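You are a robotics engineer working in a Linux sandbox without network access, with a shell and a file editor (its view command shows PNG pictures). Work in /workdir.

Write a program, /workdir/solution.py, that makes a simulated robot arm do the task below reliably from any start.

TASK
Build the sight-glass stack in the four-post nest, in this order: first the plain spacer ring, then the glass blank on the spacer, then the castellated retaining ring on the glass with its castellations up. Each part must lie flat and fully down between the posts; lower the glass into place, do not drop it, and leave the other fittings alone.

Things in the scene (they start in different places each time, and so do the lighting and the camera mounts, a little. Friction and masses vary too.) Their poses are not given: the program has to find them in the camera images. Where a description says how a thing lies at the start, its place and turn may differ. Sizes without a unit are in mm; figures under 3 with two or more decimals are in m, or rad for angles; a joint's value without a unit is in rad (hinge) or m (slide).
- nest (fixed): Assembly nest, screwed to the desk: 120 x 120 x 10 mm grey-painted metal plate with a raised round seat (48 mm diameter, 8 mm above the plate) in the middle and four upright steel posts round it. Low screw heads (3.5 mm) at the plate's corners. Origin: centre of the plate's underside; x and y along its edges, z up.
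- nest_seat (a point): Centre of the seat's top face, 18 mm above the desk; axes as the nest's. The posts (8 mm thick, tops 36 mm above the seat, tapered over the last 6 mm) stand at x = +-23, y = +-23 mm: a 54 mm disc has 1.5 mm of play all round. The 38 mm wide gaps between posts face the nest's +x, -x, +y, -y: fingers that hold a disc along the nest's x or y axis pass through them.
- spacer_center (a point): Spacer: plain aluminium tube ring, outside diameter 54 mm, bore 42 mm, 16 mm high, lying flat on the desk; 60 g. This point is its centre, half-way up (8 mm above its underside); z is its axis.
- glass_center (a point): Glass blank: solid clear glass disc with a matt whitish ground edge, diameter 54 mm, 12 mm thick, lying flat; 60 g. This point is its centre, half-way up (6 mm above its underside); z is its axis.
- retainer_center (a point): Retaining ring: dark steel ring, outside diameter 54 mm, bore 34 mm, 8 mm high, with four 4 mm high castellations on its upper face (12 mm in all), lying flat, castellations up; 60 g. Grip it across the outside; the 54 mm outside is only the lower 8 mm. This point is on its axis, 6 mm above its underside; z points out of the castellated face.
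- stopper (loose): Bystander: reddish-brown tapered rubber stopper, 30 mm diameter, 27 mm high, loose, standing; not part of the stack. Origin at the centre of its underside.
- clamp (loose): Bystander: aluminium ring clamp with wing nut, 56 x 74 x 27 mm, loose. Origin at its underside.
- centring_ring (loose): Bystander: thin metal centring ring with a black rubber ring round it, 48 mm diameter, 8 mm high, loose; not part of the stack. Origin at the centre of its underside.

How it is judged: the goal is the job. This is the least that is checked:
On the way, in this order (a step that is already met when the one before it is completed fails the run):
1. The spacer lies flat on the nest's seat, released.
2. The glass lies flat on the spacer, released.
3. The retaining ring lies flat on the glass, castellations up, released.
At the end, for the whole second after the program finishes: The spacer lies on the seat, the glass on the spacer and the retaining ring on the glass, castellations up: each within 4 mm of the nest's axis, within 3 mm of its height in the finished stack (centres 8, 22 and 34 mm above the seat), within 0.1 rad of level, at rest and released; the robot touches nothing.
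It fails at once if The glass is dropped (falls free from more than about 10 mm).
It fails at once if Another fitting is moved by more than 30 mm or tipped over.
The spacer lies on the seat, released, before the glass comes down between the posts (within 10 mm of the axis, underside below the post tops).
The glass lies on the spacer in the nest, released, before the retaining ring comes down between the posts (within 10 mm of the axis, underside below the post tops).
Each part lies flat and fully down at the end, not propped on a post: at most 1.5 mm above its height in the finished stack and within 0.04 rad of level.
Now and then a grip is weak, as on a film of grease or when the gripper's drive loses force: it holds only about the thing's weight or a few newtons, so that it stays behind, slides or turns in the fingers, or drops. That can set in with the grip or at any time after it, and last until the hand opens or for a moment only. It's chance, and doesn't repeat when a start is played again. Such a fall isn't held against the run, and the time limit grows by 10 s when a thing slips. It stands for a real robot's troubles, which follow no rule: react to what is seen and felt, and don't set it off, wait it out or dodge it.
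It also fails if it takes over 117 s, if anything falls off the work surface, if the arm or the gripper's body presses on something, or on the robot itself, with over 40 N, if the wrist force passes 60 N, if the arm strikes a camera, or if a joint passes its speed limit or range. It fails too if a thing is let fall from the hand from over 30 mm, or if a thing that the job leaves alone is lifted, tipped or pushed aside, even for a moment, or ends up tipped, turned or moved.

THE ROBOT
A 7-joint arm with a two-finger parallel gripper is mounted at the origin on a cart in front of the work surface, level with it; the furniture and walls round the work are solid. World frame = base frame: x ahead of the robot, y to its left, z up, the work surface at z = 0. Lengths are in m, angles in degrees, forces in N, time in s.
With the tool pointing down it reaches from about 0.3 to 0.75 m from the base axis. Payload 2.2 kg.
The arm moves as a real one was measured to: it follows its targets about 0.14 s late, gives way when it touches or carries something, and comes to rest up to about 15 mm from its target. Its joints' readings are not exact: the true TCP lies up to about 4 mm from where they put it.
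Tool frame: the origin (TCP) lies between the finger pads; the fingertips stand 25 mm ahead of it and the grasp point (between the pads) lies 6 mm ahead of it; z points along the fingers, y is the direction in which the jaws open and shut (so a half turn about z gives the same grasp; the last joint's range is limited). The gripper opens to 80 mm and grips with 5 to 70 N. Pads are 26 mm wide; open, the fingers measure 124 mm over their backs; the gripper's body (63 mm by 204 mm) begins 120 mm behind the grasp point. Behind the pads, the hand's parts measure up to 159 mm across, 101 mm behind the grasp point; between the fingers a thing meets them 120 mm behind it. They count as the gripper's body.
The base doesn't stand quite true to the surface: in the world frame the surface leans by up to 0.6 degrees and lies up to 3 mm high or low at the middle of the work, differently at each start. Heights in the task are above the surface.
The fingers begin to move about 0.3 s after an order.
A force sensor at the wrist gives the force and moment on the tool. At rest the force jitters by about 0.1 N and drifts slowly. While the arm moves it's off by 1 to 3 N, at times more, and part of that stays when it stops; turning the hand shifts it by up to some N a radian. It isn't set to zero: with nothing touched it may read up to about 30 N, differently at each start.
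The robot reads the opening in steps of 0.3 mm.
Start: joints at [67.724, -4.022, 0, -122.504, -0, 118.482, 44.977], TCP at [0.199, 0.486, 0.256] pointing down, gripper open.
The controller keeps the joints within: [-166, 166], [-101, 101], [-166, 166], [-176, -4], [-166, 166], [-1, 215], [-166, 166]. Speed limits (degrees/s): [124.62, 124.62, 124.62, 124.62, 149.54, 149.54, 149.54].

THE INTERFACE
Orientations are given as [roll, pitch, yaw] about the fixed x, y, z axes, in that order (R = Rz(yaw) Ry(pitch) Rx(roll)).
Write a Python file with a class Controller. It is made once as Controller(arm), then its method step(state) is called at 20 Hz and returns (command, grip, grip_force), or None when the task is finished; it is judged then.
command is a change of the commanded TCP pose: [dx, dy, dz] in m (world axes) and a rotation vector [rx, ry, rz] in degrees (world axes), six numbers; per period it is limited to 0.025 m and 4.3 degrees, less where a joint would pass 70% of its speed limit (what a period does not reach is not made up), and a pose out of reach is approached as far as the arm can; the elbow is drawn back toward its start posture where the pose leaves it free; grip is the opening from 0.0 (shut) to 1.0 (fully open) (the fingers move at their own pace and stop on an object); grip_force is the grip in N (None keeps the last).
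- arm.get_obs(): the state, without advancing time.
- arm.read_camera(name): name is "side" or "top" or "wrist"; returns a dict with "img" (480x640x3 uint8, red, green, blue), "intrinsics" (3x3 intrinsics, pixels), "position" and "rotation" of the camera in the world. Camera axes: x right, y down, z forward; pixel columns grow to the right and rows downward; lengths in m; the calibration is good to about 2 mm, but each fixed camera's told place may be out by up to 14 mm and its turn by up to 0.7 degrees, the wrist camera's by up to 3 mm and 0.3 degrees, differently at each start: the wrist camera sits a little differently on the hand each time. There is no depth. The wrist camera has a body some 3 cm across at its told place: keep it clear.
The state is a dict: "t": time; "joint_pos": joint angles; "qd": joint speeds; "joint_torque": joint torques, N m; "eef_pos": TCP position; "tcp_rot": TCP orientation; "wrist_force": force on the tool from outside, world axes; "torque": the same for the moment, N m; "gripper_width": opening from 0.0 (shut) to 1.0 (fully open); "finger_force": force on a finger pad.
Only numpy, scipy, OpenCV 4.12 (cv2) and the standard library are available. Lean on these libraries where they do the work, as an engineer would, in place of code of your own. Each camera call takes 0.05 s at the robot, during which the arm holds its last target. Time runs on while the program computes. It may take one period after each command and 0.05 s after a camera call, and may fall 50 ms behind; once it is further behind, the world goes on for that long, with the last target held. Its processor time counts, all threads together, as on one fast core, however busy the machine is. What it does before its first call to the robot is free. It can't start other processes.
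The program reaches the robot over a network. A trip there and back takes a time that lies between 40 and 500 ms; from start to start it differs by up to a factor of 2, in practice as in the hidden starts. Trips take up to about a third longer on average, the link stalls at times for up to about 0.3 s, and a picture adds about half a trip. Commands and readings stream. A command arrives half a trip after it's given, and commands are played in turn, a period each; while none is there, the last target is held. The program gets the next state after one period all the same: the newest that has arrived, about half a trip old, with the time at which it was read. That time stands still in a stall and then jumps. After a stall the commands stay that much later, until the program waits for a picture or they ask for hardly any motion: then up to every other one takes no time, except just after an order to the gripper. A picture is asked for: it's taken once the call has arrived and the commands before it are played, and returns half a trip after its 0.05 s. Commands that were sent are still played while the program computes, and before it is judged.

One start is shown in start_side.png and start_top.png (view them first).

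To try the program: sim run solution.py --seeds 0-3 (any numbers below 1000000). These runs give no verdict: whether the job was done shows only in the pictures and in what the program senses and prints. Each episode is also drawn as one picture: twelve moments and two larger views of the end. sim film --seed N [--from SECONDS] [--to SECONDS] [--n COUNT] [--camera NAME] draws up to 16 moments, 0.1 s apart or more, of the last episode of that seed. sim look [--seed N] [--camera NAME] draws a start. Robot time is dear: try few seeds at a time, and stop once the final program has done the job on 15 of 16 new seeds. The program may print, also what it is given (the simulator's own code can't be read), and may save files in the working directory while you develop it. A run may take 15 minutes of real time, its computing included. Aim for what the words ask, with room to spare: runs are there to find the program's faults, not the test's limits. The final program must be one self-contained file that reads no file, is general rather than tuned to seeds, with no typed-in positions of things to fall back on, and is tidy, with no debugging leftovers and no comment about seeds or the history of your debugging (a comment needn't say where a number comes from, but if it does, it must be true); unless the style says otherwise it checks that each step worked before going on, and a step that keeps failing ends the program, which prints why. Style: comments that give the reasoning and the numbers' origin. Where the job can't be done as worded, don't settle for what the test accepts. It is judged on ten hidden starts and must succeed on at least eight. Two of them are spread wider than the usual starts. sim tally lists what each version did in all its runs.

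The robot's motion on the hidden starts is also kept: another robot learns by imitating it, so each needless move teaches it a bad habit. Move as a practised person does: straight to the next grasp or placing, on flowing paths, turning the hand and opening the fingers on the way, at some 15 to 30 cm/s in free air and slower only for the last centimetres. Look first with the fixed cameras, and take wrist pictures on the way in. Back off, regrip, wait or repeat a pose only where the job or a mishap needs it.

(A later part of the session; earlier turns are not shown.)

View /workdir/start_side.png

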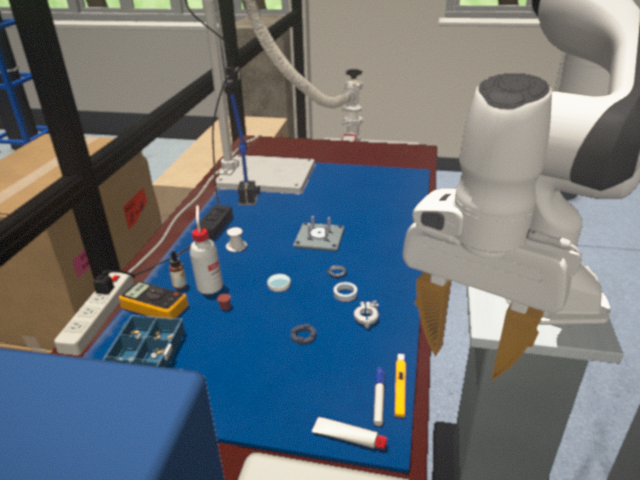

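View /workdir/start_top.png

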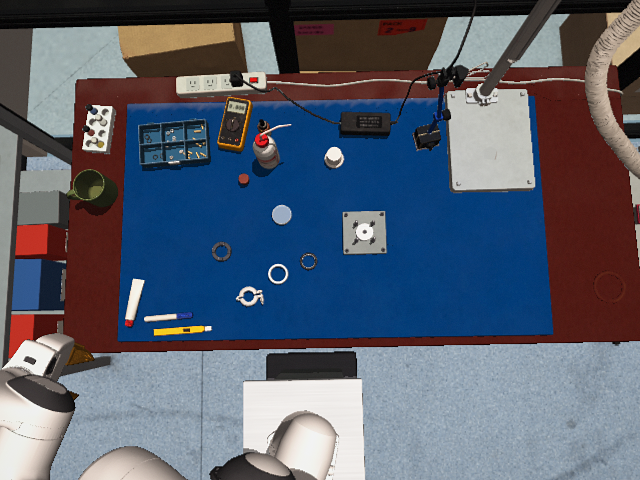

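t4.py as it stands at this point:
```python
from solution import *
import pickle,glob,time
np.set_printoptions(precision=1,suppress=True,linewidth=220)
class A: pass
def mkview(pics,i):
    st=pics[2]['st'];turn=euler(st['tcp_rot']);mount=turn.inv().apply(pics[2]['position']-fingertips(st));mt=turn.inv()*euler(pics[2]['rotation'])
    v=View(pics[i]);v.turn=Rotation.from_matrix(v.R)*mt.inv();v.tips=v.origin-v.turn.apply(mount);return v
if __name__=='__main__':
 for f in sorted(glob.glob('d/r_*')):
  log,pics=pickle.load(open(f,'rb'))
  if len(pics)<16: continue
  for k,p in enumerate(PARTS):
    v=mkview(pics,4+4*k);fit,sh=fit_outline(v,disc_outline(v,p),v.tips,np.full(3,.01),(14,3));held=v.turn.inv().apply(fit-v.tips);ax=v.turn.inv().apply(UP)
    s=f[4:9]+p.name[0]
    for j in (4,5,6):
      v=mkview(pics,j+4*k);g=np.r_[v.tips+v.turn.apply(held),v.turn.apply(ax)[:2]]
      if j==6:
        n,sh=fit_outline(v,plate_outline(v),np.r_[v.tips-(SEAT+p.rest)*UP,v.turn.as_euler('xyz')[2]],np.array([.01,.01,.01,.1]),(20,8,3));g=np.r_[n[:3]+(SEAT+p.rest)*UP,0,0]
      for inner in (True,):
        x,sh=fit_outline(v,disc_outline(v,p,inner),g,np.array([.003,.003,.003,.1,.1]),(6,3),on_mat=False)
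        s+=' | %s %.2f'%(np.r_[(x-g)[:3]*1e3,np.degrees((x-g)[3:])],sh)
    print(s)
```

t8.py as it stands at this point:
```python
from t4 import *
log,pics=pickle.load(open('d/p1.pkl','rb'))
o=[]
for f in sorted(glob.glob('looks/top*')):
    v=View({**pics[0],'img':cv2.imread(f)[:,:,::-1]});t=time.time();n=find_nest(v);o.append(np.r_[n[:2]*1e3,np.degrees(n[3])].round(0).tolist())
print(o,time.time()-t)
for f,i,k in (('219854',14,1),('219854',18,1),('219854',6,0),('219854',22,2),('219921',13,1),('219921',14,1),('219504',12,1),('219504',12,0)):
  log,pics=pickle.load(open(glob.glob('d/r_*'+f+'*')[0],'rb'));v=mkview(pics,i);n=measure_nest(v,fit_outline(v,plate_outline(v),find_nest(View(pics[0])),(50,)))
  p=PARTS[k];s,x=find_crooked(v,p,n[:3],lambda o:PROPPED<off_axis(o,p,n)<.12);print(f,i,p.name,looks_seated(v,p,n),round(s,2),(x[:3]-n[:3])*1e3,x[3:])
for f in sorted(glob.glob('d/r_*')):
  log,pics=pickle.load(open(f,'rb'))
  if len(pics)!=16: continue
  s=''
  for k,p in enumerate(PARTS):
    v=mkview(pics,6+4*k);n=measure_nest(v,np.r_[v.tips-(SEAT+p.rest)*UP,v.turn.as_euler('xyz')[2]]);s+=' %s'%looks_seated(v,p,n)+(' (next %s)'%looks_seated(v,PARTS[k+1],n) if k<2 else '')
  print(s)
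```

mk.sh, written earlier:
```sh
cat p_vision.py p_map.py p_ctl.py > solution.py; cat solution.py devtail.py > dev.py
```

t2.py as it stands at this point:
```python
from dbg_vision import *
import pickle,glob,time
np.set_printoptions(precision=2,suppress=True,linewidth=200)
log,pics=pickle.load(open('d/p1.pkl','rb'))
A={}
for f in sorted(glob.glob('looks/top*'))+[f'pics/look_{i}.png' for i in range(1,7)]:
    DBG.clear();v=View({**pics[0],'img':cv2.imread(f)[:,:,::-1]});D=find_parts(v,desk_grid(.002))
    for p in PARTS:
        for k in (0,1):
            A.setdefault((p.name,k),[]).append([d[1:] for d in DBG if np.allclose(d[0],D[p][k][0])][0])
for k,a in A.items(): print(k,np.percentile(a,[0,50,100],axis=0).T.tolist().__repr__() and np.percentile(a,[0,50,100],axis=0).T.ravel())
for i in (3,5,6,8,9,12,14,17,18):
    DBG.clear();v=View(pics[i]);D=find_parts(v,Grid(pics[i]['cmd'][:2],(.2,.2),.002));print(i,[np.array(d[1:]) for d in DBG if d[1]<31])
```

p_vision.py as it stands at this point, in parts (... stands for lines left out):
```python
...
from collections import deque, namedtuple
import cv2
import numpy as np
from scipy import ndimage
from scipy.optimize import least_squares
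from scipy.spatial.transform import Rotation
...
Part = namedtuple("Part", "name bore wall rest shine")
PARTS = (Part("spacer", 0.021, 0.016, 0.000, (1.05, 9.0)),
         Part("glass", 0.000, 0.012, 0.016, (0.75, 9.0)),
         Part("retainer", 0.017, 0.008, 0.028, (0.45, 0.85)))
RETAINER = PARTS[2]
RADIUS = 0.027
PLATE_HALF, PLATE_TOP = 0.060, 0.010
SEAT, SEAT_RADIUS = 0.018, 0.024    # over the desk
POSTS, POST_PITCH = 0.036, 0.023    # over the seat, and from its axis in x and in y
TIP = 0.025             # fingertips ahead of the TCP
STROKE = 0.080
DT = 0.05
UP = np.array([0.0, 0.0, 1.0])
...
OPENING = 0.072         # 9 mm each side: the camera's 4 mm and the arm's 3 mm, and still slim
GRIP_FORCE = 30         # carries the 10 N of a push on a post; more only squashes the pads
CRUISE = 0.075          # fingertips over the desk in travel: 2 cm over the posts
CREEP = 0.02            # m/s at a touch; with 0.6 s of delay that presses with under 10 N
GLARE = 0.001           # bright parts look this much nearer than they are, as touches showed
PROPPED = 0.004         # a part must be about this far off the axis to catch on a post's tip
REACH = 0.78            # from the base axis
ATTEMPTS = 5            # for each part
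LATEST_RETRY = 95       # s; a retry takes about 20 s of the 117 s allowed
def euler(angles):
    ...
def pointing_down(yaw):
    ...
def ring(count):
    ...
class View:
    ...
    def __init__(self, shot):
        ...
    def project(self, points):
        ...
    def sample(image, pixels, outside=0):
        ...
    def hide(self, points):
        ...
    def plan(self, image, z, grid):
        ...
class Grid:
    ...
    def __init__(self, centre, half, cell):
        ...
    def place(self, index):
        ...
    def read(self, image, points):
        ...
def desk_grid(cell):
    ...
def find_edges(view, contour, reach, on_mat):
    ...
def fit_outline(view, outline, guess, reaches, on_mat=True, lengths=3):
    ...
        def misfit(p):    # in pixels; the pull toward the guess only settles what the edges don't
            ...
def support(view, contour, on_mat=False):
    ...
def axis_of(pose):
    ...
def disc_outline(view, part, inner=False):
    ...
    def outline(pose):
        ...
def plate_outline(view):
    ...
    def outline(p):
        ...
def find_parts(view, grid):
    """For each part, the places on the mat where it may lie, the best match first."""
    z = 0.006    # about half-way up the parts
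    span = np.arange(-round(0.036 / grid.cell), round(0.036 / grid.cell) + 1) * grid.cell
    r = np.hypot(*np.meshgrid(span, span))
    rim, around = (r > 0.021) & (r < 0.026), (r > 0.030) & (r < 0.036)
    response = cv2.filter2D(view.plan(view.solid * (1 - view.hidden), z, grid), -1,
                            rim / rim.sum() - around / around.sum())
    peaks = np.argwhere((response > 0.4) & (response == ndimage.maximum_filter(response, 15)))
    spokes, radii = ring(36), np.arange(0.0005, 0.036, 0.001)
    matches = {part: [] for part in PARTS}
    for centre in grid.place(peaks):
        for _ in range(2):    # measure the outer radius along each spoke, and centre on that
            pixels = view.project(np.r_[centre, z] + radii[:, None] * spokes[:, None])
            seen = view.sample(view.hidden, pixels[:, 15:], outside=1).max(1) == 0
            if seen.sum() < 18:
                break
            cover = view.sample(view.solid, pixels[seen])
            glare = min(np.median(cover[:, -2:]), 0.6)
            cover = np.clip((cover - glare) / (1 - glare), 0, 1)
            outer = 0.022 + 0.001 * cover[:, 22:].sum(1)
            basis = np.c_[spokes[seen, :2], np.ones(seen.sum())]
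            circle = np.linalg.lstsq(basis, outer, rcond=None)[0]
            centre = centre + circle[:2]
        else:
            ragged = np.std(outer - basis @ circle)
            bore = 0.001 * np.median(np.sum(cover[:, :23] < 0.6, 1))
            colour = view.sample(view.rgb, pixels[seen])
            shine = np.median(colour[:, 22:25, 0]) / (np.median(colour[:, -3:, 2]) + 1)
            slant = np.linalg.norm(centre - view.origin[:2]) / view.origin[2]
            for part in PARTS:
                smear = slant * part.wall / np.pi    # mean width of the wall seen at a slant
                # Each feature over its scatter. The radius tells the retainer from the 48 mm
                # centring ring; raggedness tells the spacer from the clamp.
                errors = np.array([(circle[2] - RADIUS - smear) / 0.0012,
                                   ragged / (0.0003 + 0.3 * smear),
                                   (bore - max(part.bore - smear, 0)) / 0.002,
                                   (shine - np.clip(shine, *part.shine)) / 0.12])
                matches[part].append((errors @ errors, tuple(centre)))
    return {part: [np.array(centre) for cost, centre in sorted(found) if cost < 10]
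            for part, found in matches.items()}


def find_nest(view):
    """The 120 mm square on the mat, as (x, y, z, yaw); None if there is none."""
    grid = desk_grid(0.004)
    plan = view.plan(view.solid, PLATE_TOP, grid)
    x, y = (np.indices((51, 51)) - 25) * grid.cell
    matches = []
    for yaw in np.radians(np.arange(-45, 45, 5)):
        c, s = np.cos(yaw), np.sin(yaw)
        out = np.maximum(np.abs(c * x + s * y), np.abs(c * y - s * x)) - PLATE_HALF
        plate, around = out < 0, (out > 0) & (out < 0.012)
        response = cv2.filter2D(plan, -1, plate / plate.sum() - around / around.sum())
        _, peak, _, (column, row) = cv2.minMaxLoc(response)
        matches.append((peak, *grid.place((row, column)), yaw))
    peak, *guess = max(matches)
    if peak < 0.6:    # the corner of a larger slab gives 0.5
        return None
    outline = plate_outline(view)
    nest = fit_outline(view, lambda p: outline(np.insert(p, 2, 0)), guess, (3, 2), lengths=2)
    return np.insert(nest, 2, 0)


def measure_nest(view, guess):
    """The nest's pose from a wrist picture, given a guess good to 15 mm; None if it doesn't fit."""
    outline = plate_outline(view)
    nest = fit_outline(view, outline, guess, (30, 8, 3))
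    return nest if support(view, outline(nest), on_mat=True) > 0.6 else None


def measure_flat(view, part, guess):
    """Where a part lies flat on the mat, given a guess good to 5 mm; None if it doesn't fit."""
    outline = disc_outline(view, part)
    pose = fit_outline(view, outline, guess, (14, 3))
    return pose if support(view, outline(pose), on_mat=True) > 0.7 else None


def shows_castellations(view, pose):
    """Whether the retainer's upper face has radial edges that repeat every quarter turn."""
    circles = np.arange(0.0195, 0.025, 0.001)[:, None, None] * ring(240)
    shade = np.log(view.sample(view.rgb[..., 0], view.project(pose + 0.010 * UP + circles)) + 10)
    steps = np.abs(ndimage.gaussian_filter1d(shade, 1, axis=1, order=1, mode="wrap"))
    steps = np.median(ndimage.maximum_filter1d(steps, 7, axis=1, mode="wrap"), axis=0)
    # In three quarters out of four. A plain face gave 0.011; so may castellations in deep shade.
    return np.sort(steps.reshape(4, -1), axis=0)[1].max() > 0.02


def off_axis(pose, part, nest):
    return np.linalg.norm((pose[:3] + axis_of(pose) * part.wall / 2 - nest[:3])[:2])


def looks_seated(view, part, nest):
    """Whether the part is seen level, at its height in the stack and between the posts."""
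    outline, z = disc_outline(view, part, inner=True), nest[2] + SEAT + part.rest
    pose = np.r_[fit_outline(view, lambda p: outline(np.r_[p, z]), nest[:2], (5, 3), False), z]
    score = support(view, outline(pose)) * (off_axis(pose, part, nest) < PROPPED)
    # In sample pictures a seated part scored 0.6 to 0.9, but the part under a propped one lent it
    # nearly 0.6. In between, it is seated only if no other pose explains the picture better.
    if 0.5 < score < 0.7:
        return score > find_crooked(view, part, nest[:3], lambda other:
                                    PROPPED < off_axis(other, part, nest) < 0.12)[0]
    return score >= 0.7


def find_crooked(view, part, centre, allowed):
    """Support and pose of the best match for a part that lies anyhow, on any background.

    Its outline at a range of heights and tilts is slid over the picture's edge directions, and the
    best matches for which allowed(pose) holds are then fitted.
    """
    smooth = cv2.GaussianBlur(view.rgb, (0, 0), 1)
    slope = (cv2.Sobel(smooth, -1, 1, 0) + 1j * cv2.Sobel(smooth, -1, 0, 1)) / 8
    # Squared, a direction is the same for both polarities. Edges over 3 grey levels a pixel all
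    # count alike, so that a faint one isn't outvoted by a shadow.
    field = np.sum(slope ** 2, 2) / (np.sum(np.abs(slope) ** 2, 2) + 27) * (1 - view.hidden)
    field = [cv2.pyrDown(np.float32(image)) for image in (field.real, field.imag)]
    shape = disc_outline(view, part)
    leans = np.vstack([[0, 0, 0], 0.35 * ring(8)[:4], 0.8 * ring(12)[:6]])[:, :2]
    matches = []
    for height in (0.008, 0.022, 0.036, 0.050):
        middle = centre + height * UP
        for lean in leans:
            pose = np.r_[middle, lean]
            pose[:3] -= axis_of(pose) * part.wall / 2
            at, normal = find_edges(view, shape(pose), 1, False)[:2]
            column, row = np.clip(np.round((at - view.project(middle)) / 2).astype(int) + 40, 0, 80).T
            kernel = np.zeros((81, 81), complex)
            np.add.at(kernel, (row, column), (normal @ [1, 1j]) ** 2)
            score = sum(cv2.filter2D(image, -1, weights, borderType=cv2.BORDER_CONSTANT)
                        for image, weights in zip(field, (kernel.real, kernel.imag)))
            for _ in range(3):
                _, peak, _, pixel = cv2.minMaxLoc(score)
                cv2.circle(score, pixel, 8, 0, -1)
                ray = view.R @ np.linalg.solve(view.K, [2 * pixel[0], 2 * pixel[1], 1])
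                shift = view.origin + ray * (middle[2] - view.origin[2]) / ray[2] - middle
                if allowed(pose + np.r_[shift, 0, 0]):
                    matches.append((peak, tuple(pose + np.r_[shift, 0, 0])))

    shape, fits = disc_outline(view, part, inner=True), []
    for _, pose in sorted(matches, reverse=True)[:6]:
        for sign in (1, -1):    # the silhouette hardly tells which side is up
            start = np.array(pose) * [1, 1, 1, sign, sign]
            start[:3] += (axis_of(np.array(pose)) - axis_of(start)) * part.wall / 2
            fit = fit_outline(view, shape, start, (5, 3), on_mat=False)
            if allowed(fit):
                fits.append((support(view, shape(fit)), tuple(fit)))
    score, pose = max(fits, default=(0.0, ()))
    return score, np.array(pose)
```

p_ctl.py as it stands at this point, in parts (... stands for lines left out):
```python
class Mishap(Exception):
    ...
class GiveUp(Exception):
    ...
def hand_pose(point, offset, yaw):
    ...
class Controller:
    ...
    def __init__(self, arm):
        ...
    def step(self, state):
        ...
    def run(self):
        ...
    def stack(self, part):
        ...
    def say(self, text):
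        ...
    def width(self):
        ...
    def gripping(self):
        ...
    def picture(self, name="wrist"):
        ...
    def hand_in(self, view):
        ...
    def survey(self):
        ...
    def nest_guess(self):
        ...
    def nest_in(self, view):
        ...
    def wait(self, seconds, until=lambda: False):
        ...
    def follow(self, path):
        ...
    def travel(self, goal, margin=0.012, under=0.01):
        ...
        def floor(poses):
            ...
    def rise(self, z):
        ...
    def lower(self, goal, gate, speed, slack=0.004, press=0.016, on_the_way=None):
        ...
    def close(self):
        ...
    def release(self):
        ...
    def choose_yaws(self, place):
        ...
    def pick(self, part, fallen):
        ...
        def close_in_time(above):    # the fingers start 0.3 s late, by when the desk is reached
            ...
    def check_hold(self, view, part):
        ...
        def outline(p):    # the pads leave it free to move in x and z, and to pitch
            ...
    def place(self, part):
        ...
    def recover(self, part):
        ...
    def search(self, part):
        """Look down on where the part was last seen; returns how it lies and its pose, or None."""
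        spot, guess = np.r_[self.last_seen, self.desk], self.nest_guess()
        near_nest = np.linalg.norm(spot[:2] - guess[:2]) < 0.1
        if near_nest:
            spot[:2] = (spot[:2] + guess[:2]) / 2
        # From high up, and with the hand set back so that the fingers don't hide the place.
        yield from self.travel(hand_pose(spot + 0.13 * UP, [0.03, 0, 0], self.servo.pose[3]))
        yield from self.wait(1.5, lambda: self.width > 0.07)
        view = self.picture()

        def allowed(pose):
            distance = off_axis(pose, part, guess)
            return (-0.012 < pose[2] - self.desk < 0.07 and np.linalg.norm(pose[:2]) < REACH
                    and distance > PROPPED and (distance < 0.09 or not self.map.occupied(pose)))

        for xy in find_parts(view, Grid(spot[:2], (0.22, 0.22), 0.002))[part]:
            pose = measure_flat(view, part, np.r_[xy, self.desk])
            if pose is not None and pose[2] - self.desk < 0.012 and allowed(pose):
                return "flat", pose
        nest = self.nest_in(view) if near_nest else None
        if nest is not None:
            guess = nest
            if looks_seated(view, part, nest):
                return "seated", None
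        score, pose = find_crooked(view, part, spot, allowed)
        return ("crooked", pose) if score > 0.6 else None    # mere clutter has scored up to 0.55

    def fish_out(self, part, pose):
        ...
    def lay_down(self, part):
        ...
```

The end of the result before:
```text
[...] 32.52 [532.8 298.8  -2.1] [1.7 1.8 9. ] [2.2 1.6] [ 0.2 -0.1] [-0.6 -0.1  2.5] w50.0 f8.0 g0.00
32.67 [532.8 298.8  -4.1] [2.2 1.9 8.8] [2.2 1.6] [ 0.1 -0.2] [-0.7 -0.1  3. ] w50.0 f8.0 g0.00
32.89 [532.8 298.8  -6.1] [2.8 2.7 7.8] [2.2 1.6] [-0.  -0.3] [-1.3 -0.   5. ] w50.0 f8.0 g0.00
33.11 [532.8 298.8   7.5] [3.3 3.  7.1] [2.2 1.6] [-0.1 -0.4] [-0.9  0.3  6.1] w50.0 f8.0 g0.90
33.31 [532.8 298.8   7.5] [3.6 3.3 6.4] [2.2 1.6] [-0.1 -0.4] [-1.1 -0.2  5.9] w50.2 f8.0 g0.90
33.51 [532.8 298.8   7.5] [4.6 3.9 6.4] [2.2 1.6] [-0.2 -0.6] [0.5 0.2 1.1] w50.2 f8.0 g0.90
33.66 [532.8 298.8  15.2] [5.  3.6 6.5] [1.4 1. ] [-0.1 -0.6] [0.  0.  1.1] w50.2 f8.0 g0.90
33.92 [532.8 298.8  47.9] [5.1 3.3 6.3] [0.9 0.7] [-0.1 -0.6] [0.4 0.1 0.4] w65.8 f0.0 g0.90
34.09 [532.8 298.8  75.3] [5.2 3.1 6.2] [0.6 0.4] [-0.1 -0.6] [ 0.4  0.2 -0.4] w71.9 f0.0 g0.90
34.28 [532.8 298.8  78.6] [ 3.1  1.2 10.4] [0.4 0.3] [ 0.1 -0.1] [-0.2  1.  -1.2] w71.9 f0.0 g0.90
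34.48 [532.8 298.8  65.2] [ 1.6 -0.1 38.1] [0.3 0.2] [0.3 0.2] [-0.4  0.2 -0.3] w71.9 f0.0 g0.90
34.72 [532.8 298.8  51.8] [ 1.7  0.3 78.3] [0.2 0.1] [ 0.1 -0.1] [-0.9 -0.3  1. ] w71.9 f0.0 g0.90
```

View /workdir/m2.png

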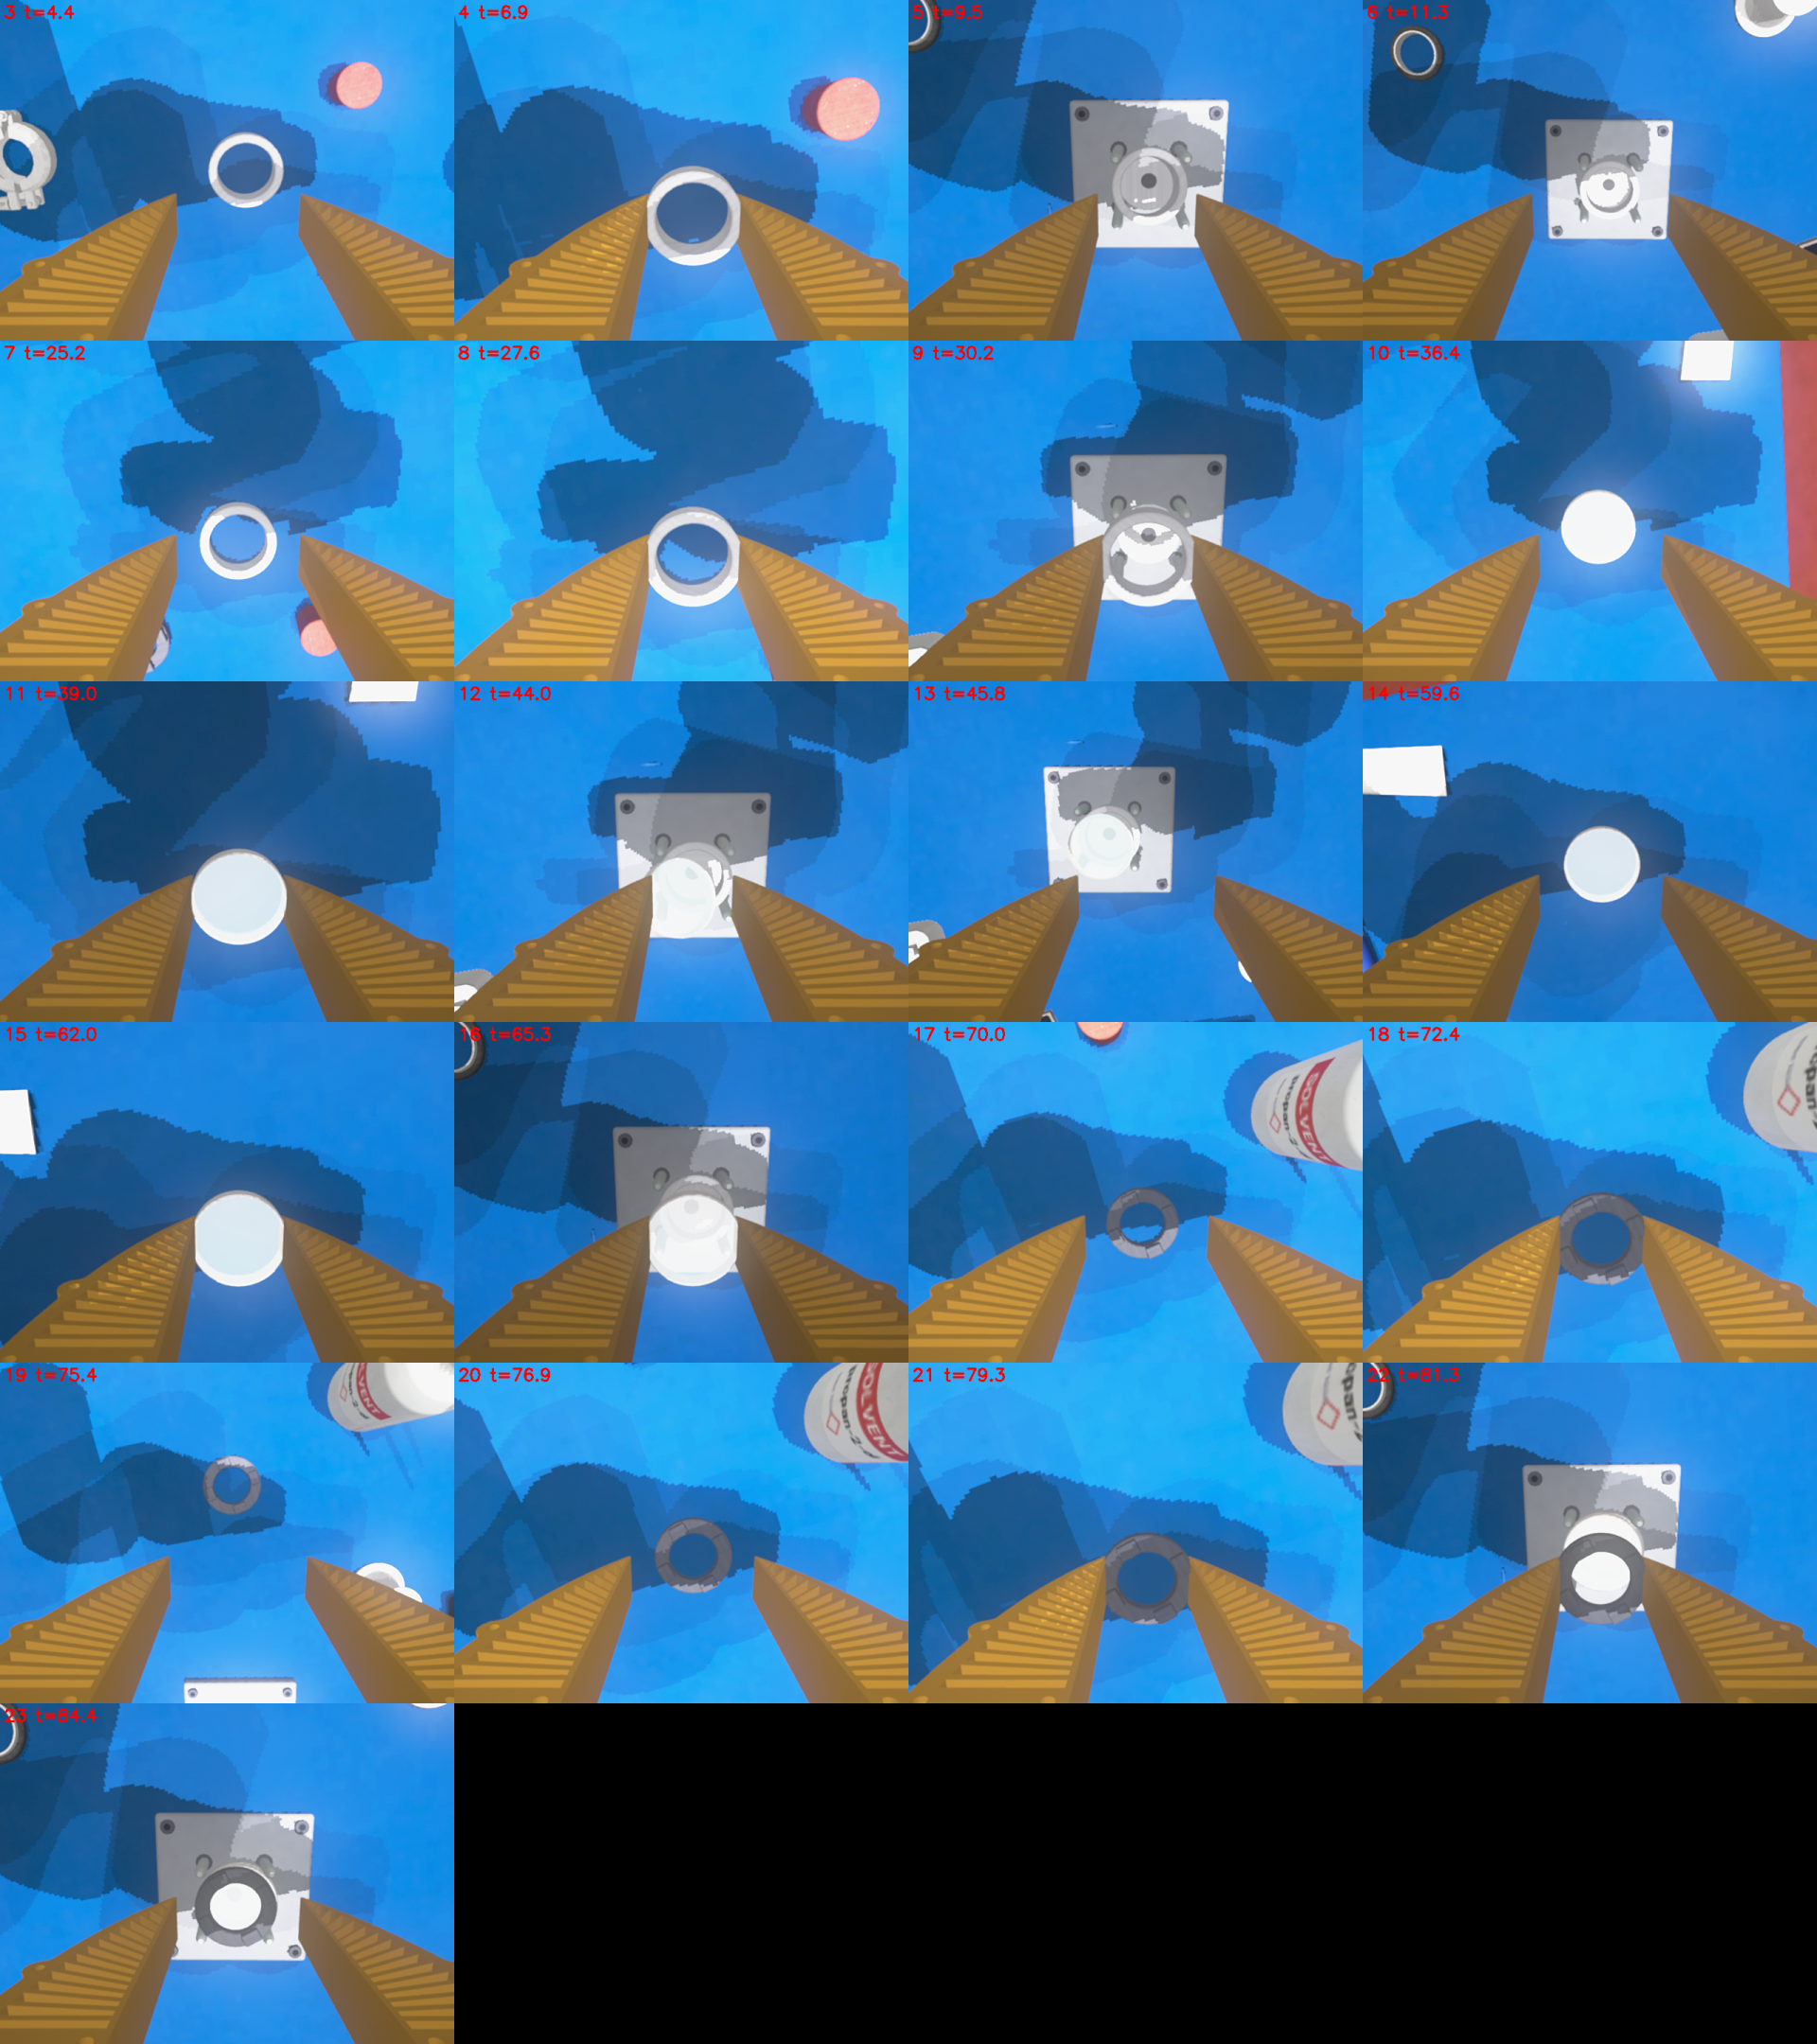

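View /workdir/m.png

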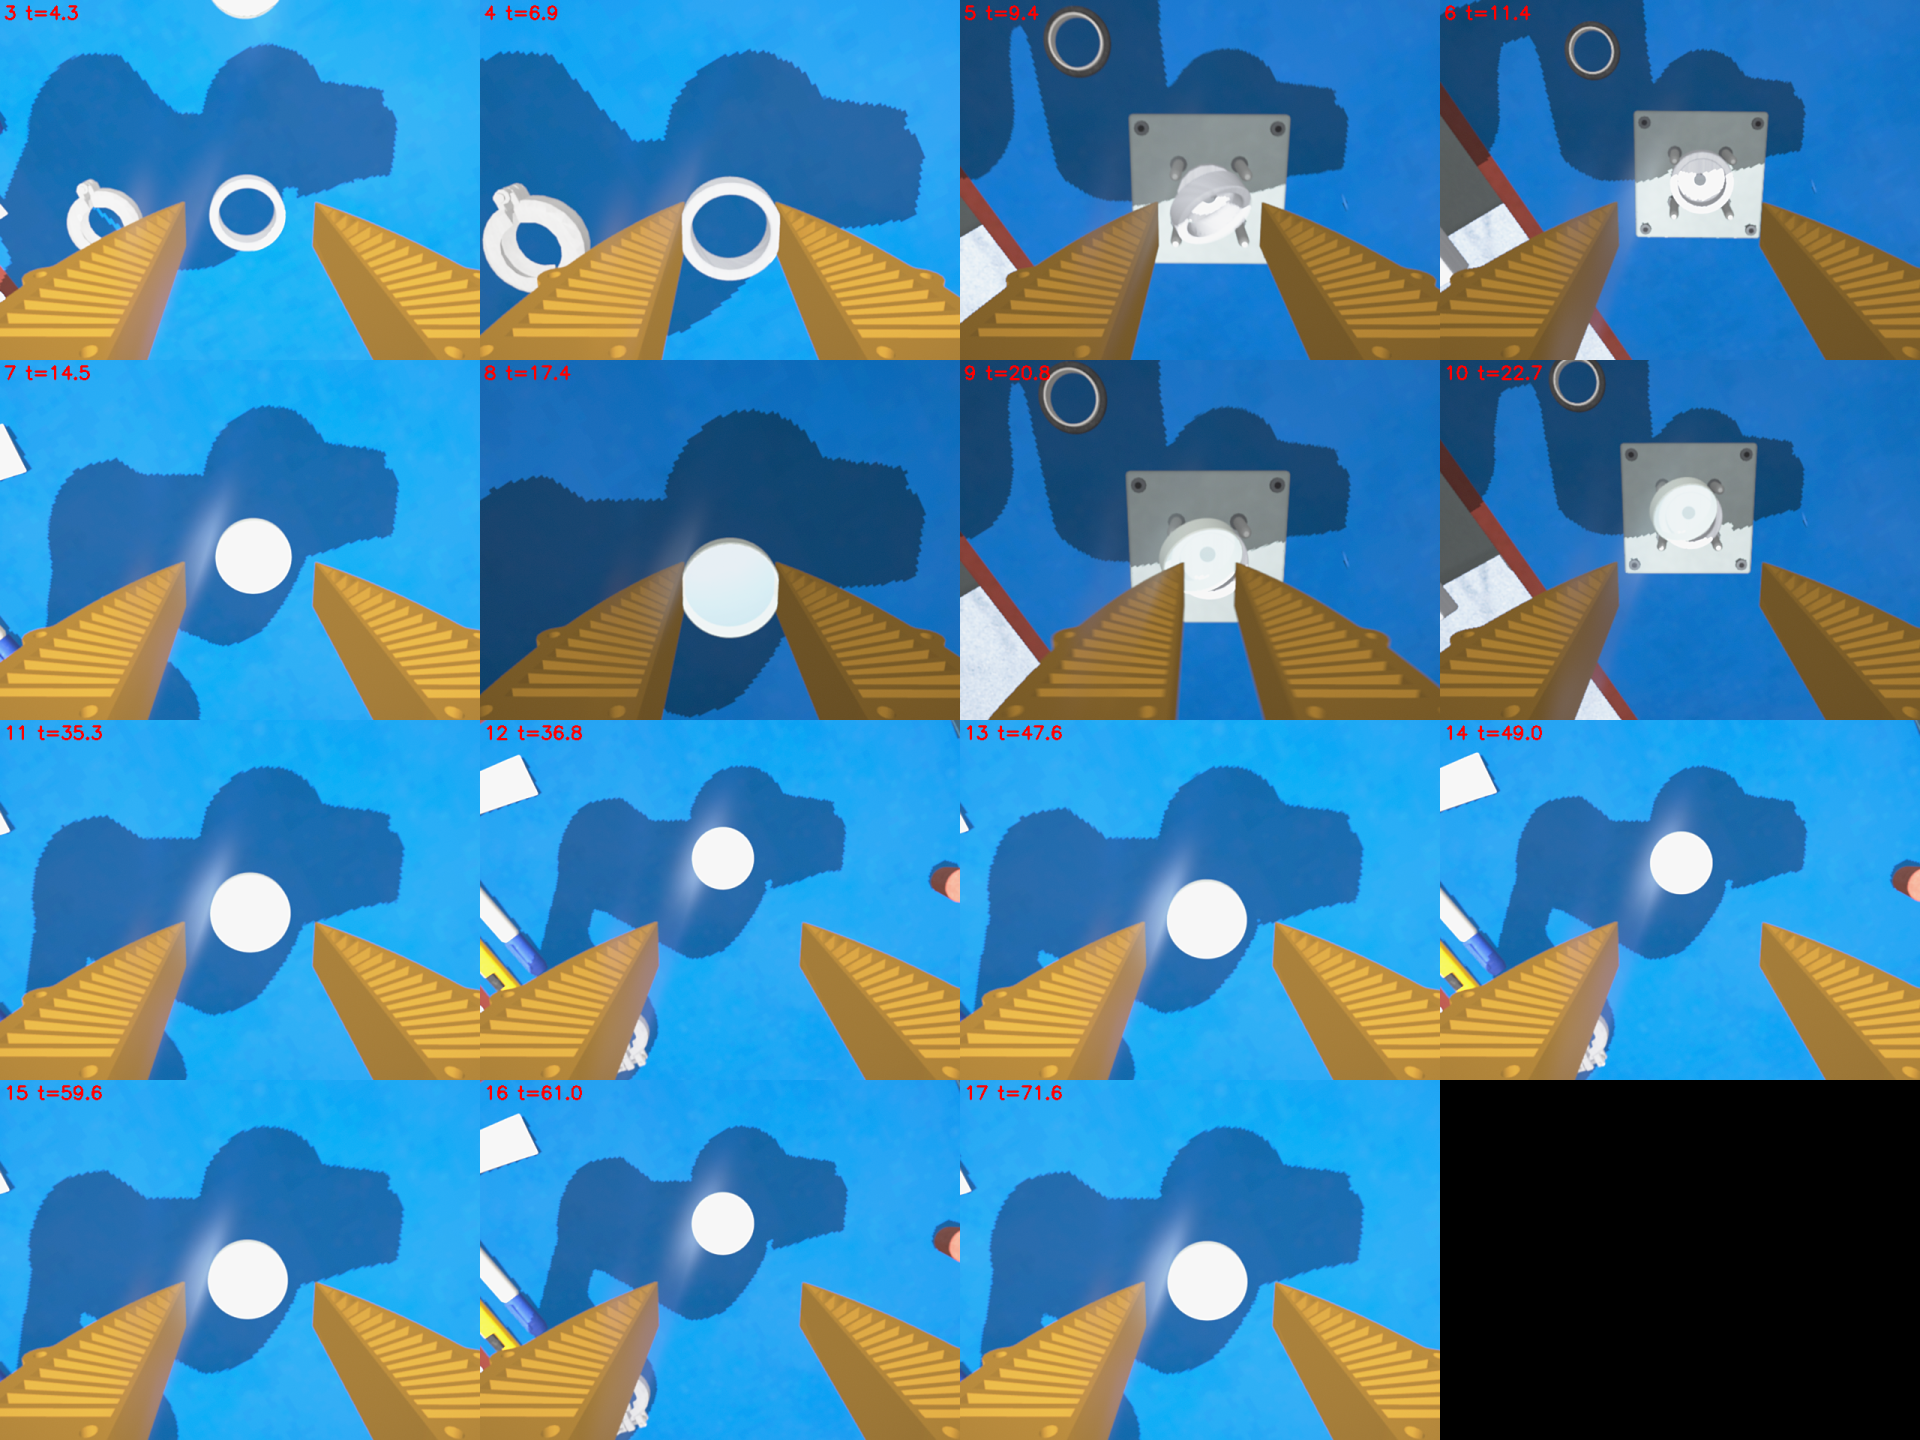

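```bash
cd /workdir; cat > t9.py <<'E'
from t4 import *
ims=[]
for f in sorted(glob.glob('looks/top*')):
    im=cv2.imread(f).astype(np.float32)[90:340,110:560];r=(im[...,2]+5)/(im[...,0]+5)
    ims.append(cv2.resize(cv2.applyColorMap(np.clip(r*255/.7,0,255).astype(np.uint8),cv2.COLORMAP_TURBO),(320,178)))
cv2.imwrite('m.png',np.vstack([np.hstack(ims[i:i+6]) for i in range(0,36,6)]))
def rep(v,p,n):
    o=disc_outline(v,p,True);z=n[2]+SEAT+p.rest;x=np.r_[fit_outline(v,lambda q:o(np.r_[q,z]),n[:2],(5,3),False),z]
    s,y=find_crooked(v,p,n[:3],lambda o:PROPPED<off_axis(o,p,n)<.12)
    return '%.2f off %.1f | %.2f off %.1f z %.0f tilt %.0f'%(support(v,o(x)),off_axis(x,p,n)*1e3,s,off_axis(y,p,n)*1e3,(y[2]-z)*1e3,np.degrees(np.arccos(axis_of(y)[2])))
for f,i,k in (('220574',6,0),('220508',6,0),('220574',13,1),('220508',10,1),('219854',14,1)):
  log,pics=pickle.load(open(glob.glob('d/r_*'+f+'*')[0],'rb'));v=mkview(pics,i);n=measure_nest(v,fit_outline(v,plate_outline(v),find_nest(View(pics[0])),(50,)));print(f,i,rep(v,PARTS[k],n))
for f in sorted(glob.glob('d/r_*')):
  log,pics=pickle.load(open(f,'rb'))
  if len(pics)!=16: continue
  v=mkview(pics,10);p=PARTS[1];n=measure_nest(v,np.r_[v.tips-(SEAT+p.rest)*UP,v.turn.as_euler('xyz')[2]]);print(rep(v,p,n))
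E
python3 t9.py
```

View /workdir/m.png

```text
220574 6 0.68 off 1.8 | 0.85 off 4.9 z -3 tilt 22
220508 6 0.72 off 0.2 | 0.38 off 5.0 z -7 tilt 42
220574 13 0.45 off 0.5 | 0.82 off 7.9 z 8 tilt 16
220508 10 0.59 off 1.0 | 0.85 off 6.9 z 5 tilt 30
219854 14 0.57 off 1.5 | 0.80 off 6.6 z 6 tilt 27
0.71 off 1.2 | 0.68 off 5.2 z 7 tilt 23
0.81 off 2.1 | 0.72 off 4.8 z -4 tilt 34
0.72 off 0.5 | 0.69 off 4.5 z 7 tilt 29
0.62 off 0.5 | 0.65 off 5.8 z -14 tilt 13
0.49 off 0.8 | 0.72 off 4.3 z -5 tilt 11
0.66 off 1.9 | 0.73 off 5.2 z -5 tilt 10
0.72 off 1.8 | 0.65 off 4.7 z -13 tilt 10
```

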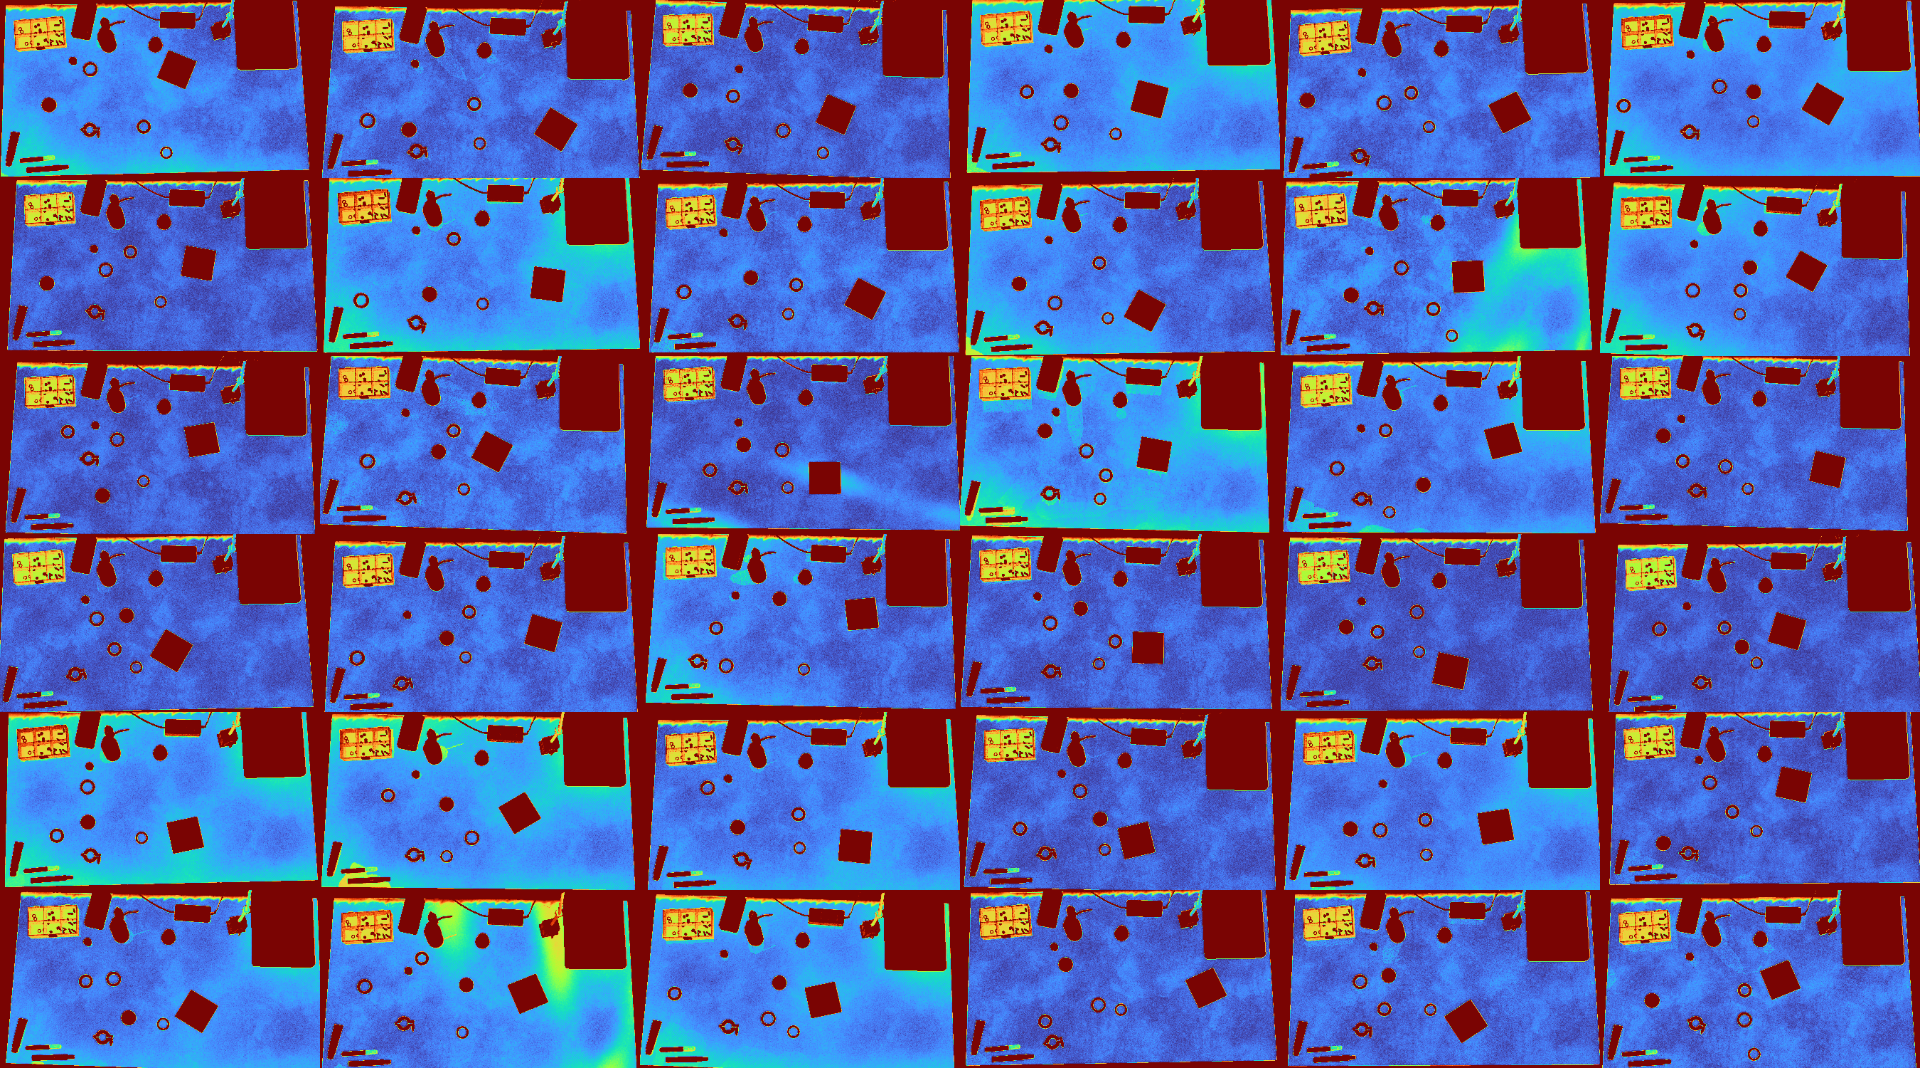

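```bash
cd /workdir; python3 - <<'E'
def sub(s,a,b):
    assert a in s,a
    return s.replace(a,b)
def cut(s,a,b,new):
    i=s.index(a);j=s.index(b,i) if b else len(s)
    return s[:i]+new+s[j:]
s=open('p_vision.py').read()
s=sub(s,"            bore = 0.001 * np.median(np.sum(cover[:, :23] < 0.6, 1))\n","            bore = np.median(np.max(radii[:23] * (cover[:, :23] < 0.5), 1))\n")
s=cut(s,"                # Each feature over","def find_nest",'''                # Each feature over its scatter. The radius tells the retainer from the 48 mm
                # centring ring, and raggedness the spacer from the clamp; but glare on the lens
                # can spoil both, so they only rank, and the edge fit has the last word on shape.
                shape = np.hypot((circle[2] - RADIUS - smear) / 0.0012,
                                 ragged / (0.0003 + 0.3 * smear))
                kind = np.hypot((bore - max(part.bore - smear, 0)) / 0.002,
                                (shine - np.clip(shine, *part.shine)) / 0.12)
                if kind < 3 and shape < 12:
                    matches[part].append((np.hypot(kind, shape), tuple(centre)))
    return {part: [np.array(centre) for _, centre in sorted(found)] for part, found in matches.items()}


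''')
s=sub(s,"(response > 0.4)","(response > 0.3)")
s=cut(s,"def measure_flat","def shows_cast",'''def measure_flat(view, part, guess):
    """Where a part lies flat on the mat, given a guess good to 5 mm; None if it doesn't fit.

    Its size gives its distance: the centring ring would come out 25 mm below the desk.
    """
    outline = disc_outline(view, part)
    pose = fit_outline(view, outline, guess, (14, 5, 3))
    fits = support(view, outline(pose), on_mat=True) > 0.7 and abs(pose[2] - guess[2]) < 0.016
    return pose if fits else None


''')
s=cut(s,"def looks_seated","def find_crooked",'''def could_lie(pose, part, nest):
    """A part that isn't seated is off the nest's axis, and it can't be sunk into the stack."""
    distance, height = off_axis(pose, part, nest), pose[2] - nest[2]
    lowest = SEAT + part.rest + 0.001 if distance < 0.02 else -0.012
    return distance > PROPPED and lowest < height < 0.07


def looks_seated(view, part, nest):
    """Whether the part is seen level, at its height in the stack and between the posts."""
    outline, z = disc_outline(view, part, inner=True), nest[2] + SEAT + part.rest
    pose = np.r_[fit_outline(view, lambda p: outline(np.r_[p, z]), nest[:2], (5, 3), False), z]
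    score = support(view, outline(pose)) * (off_axis(pose, part, nest) < PROPPED)
    # In sample pictures a seated part scored 0.5 to 0.9, but the part under a propped one lent it
    # up to 0.6. In between, it is seated unless another pose explains the picture clearly better.
    if 0.45 < score < 0.7:
        return score + 0.1 > find_crooked(view, part, nest[:3], lambda p: could_lie(p, part, nest))[0]
    return score >= 0.7


''')
open('p_vision.py','w').write(s)
s=open('p_ctl.py').read()
s=cut(s,"            distance = off_axis(pose","\n        for xy in find_parts",'''            on_nest = off_axis(pose, part, guess) < 0.09
            return (could_lie(pose, part, guess) and np.linalg.norm(pose[:2]) < REACH
                    and (on_nest or not self.map.occupied(pose)))
''')
s=sub(s,"pose is not None and pose[2] - self.desk < 0.012 and allowed(pose)","pose is not None and allowed(pose)")
open('p_ctl.py','w').write(s)
E
sh mk.sh; python3 t8.py | tail -n +2; cat > t10.py <<'E'
from t4 import *
log,pics=pickle.load(open('d/p1.pkl','rb'))
import importlib.util
bad=0
for f in sorted(glob.glob('looks/top*')):
    v=View({**pics[0],'img':cv2.imread(f)[:,:,::-1]});D=find_parts(v,desk_grid(.002))
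    print([len(D[p]) for p in PARTS],end='')
    im=cv2.imread(f)
    globals().setdefault('T',[]).append(np.vstack([cv2.resize(cv2.getRectSubPix(im,(30,30),tuple(v.project(np.r_[D[p][0],.006]))),(52,52)) for p in PARTS]))
cv2.imwrite('m.png',np.hstack(T));print()
for f in sorted(glob.glob('d/r_*')):
  log,pics=pickle.load(open(f,'rb'));s=f[4:16]
  for i in range(3,len(pics)):
    if pics[i]['cam']!='wrist': continue
    v=mkview(pics,i)
    if not .035<v.tips[2]<.077: continue
    D=find_parts(v,Grid(v.tips[:2],(.08,.08),.002));s+=' %d:'%i
    for p in PARTS:
      c=[x for x in D[p] if np.linalg.norm(x-v.tips[:2])<.045]
      if c: s+=p.name[0]+('' if measure_flat(v,p,np.r_[c[0],0]) is not None else '?')
  print(s)
E
python3 t10.py
```

View /workdir/m.png

```text
219854 14 glass False 0.8 [-6.8  6.2 39.6] [ 0.3 -0.4]
219854 18 glass False 0.97 [26.  91.9  0.3] [-0.  -0.1]
219854 6 spacer False 0.93 [-14.4  35.1  14.5] [-0.   0.2]
219854 22 retainer True 0.42 [ 5.6 -5.6 18.3] [-0.5 -0.1]
219921 13 glass False 0.8 [  7.  -14.7  42.9] [0.1 0.3]
219921 14 glass False 0.63 [ 6.7 -5.7 55.9] [-0.7  0.6]
219504 12 glass False 0.92 [-3.4 88.7  8.5] [0.  0.3]
219504 12 spacer True 0.53 [-1.7 86.9  3.8] [-0.3  0.5]
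 True (next False) True (next False) True
 True (next False) True (next False) True
 True (next False) True (next False) True
 True (next False) True (next False) True
 True (next False) True (next False) True
 True (next False) True (next False) True
 True (next False) True (next False) True
[1, 31, 2][1, 21, 2][1, 38, 2][1, 16, 2][1, 25, 2][1, 24, 3][1, 35, 2][1, 18, 3][1, 20, 2][1, 21, 3][1, 34, 2][1, 22, 3][1, 28, 2][1, 35, 2][1, 23, 2][1, 32, 2][1, 24, 2][1, 32, 2][1, 43, 2][1, 32, 2][1, 24, 2][1, 34, 2][1, 27, 3][1, 19, 2][1, 22, 3][1, 21, 3][1, 26, 2][1, 32, 2][1, 21, 2][1, 32, 2][1, 21, 2][1, 20, 3][1, 19, 3][1, 42, 2][1, 27, 2][1, 26, 3]
32299_219504 3:s 6:s 9:g
32561_219921 3:s 8:s 11:g
32561_220574 3:s 7:sr? 10:g 14:g 17:r 20:r
32809_218921 3:s 7:g 10:g? 11:r 14:g?
33213_218756 7:g 11:r 14:g?
33266_218909 3:s 7:g 10:g? 11:sr 14:g?
33291_220508 3:s 7:g 11:g 13:g 15:g 17:g
34190_218790 3:s 7:g 11:r 14:g?
34474_218360 3:s
34474_218576 3:s 7:g 11:r 14:g?
34488_218770 3:s 7:g 11:r 14:g?
36251_218742 3:sr 7:g 11:r 14:g?
36359_219854 3:s 8:s 11:g 15:r 19:r 22:g?
```

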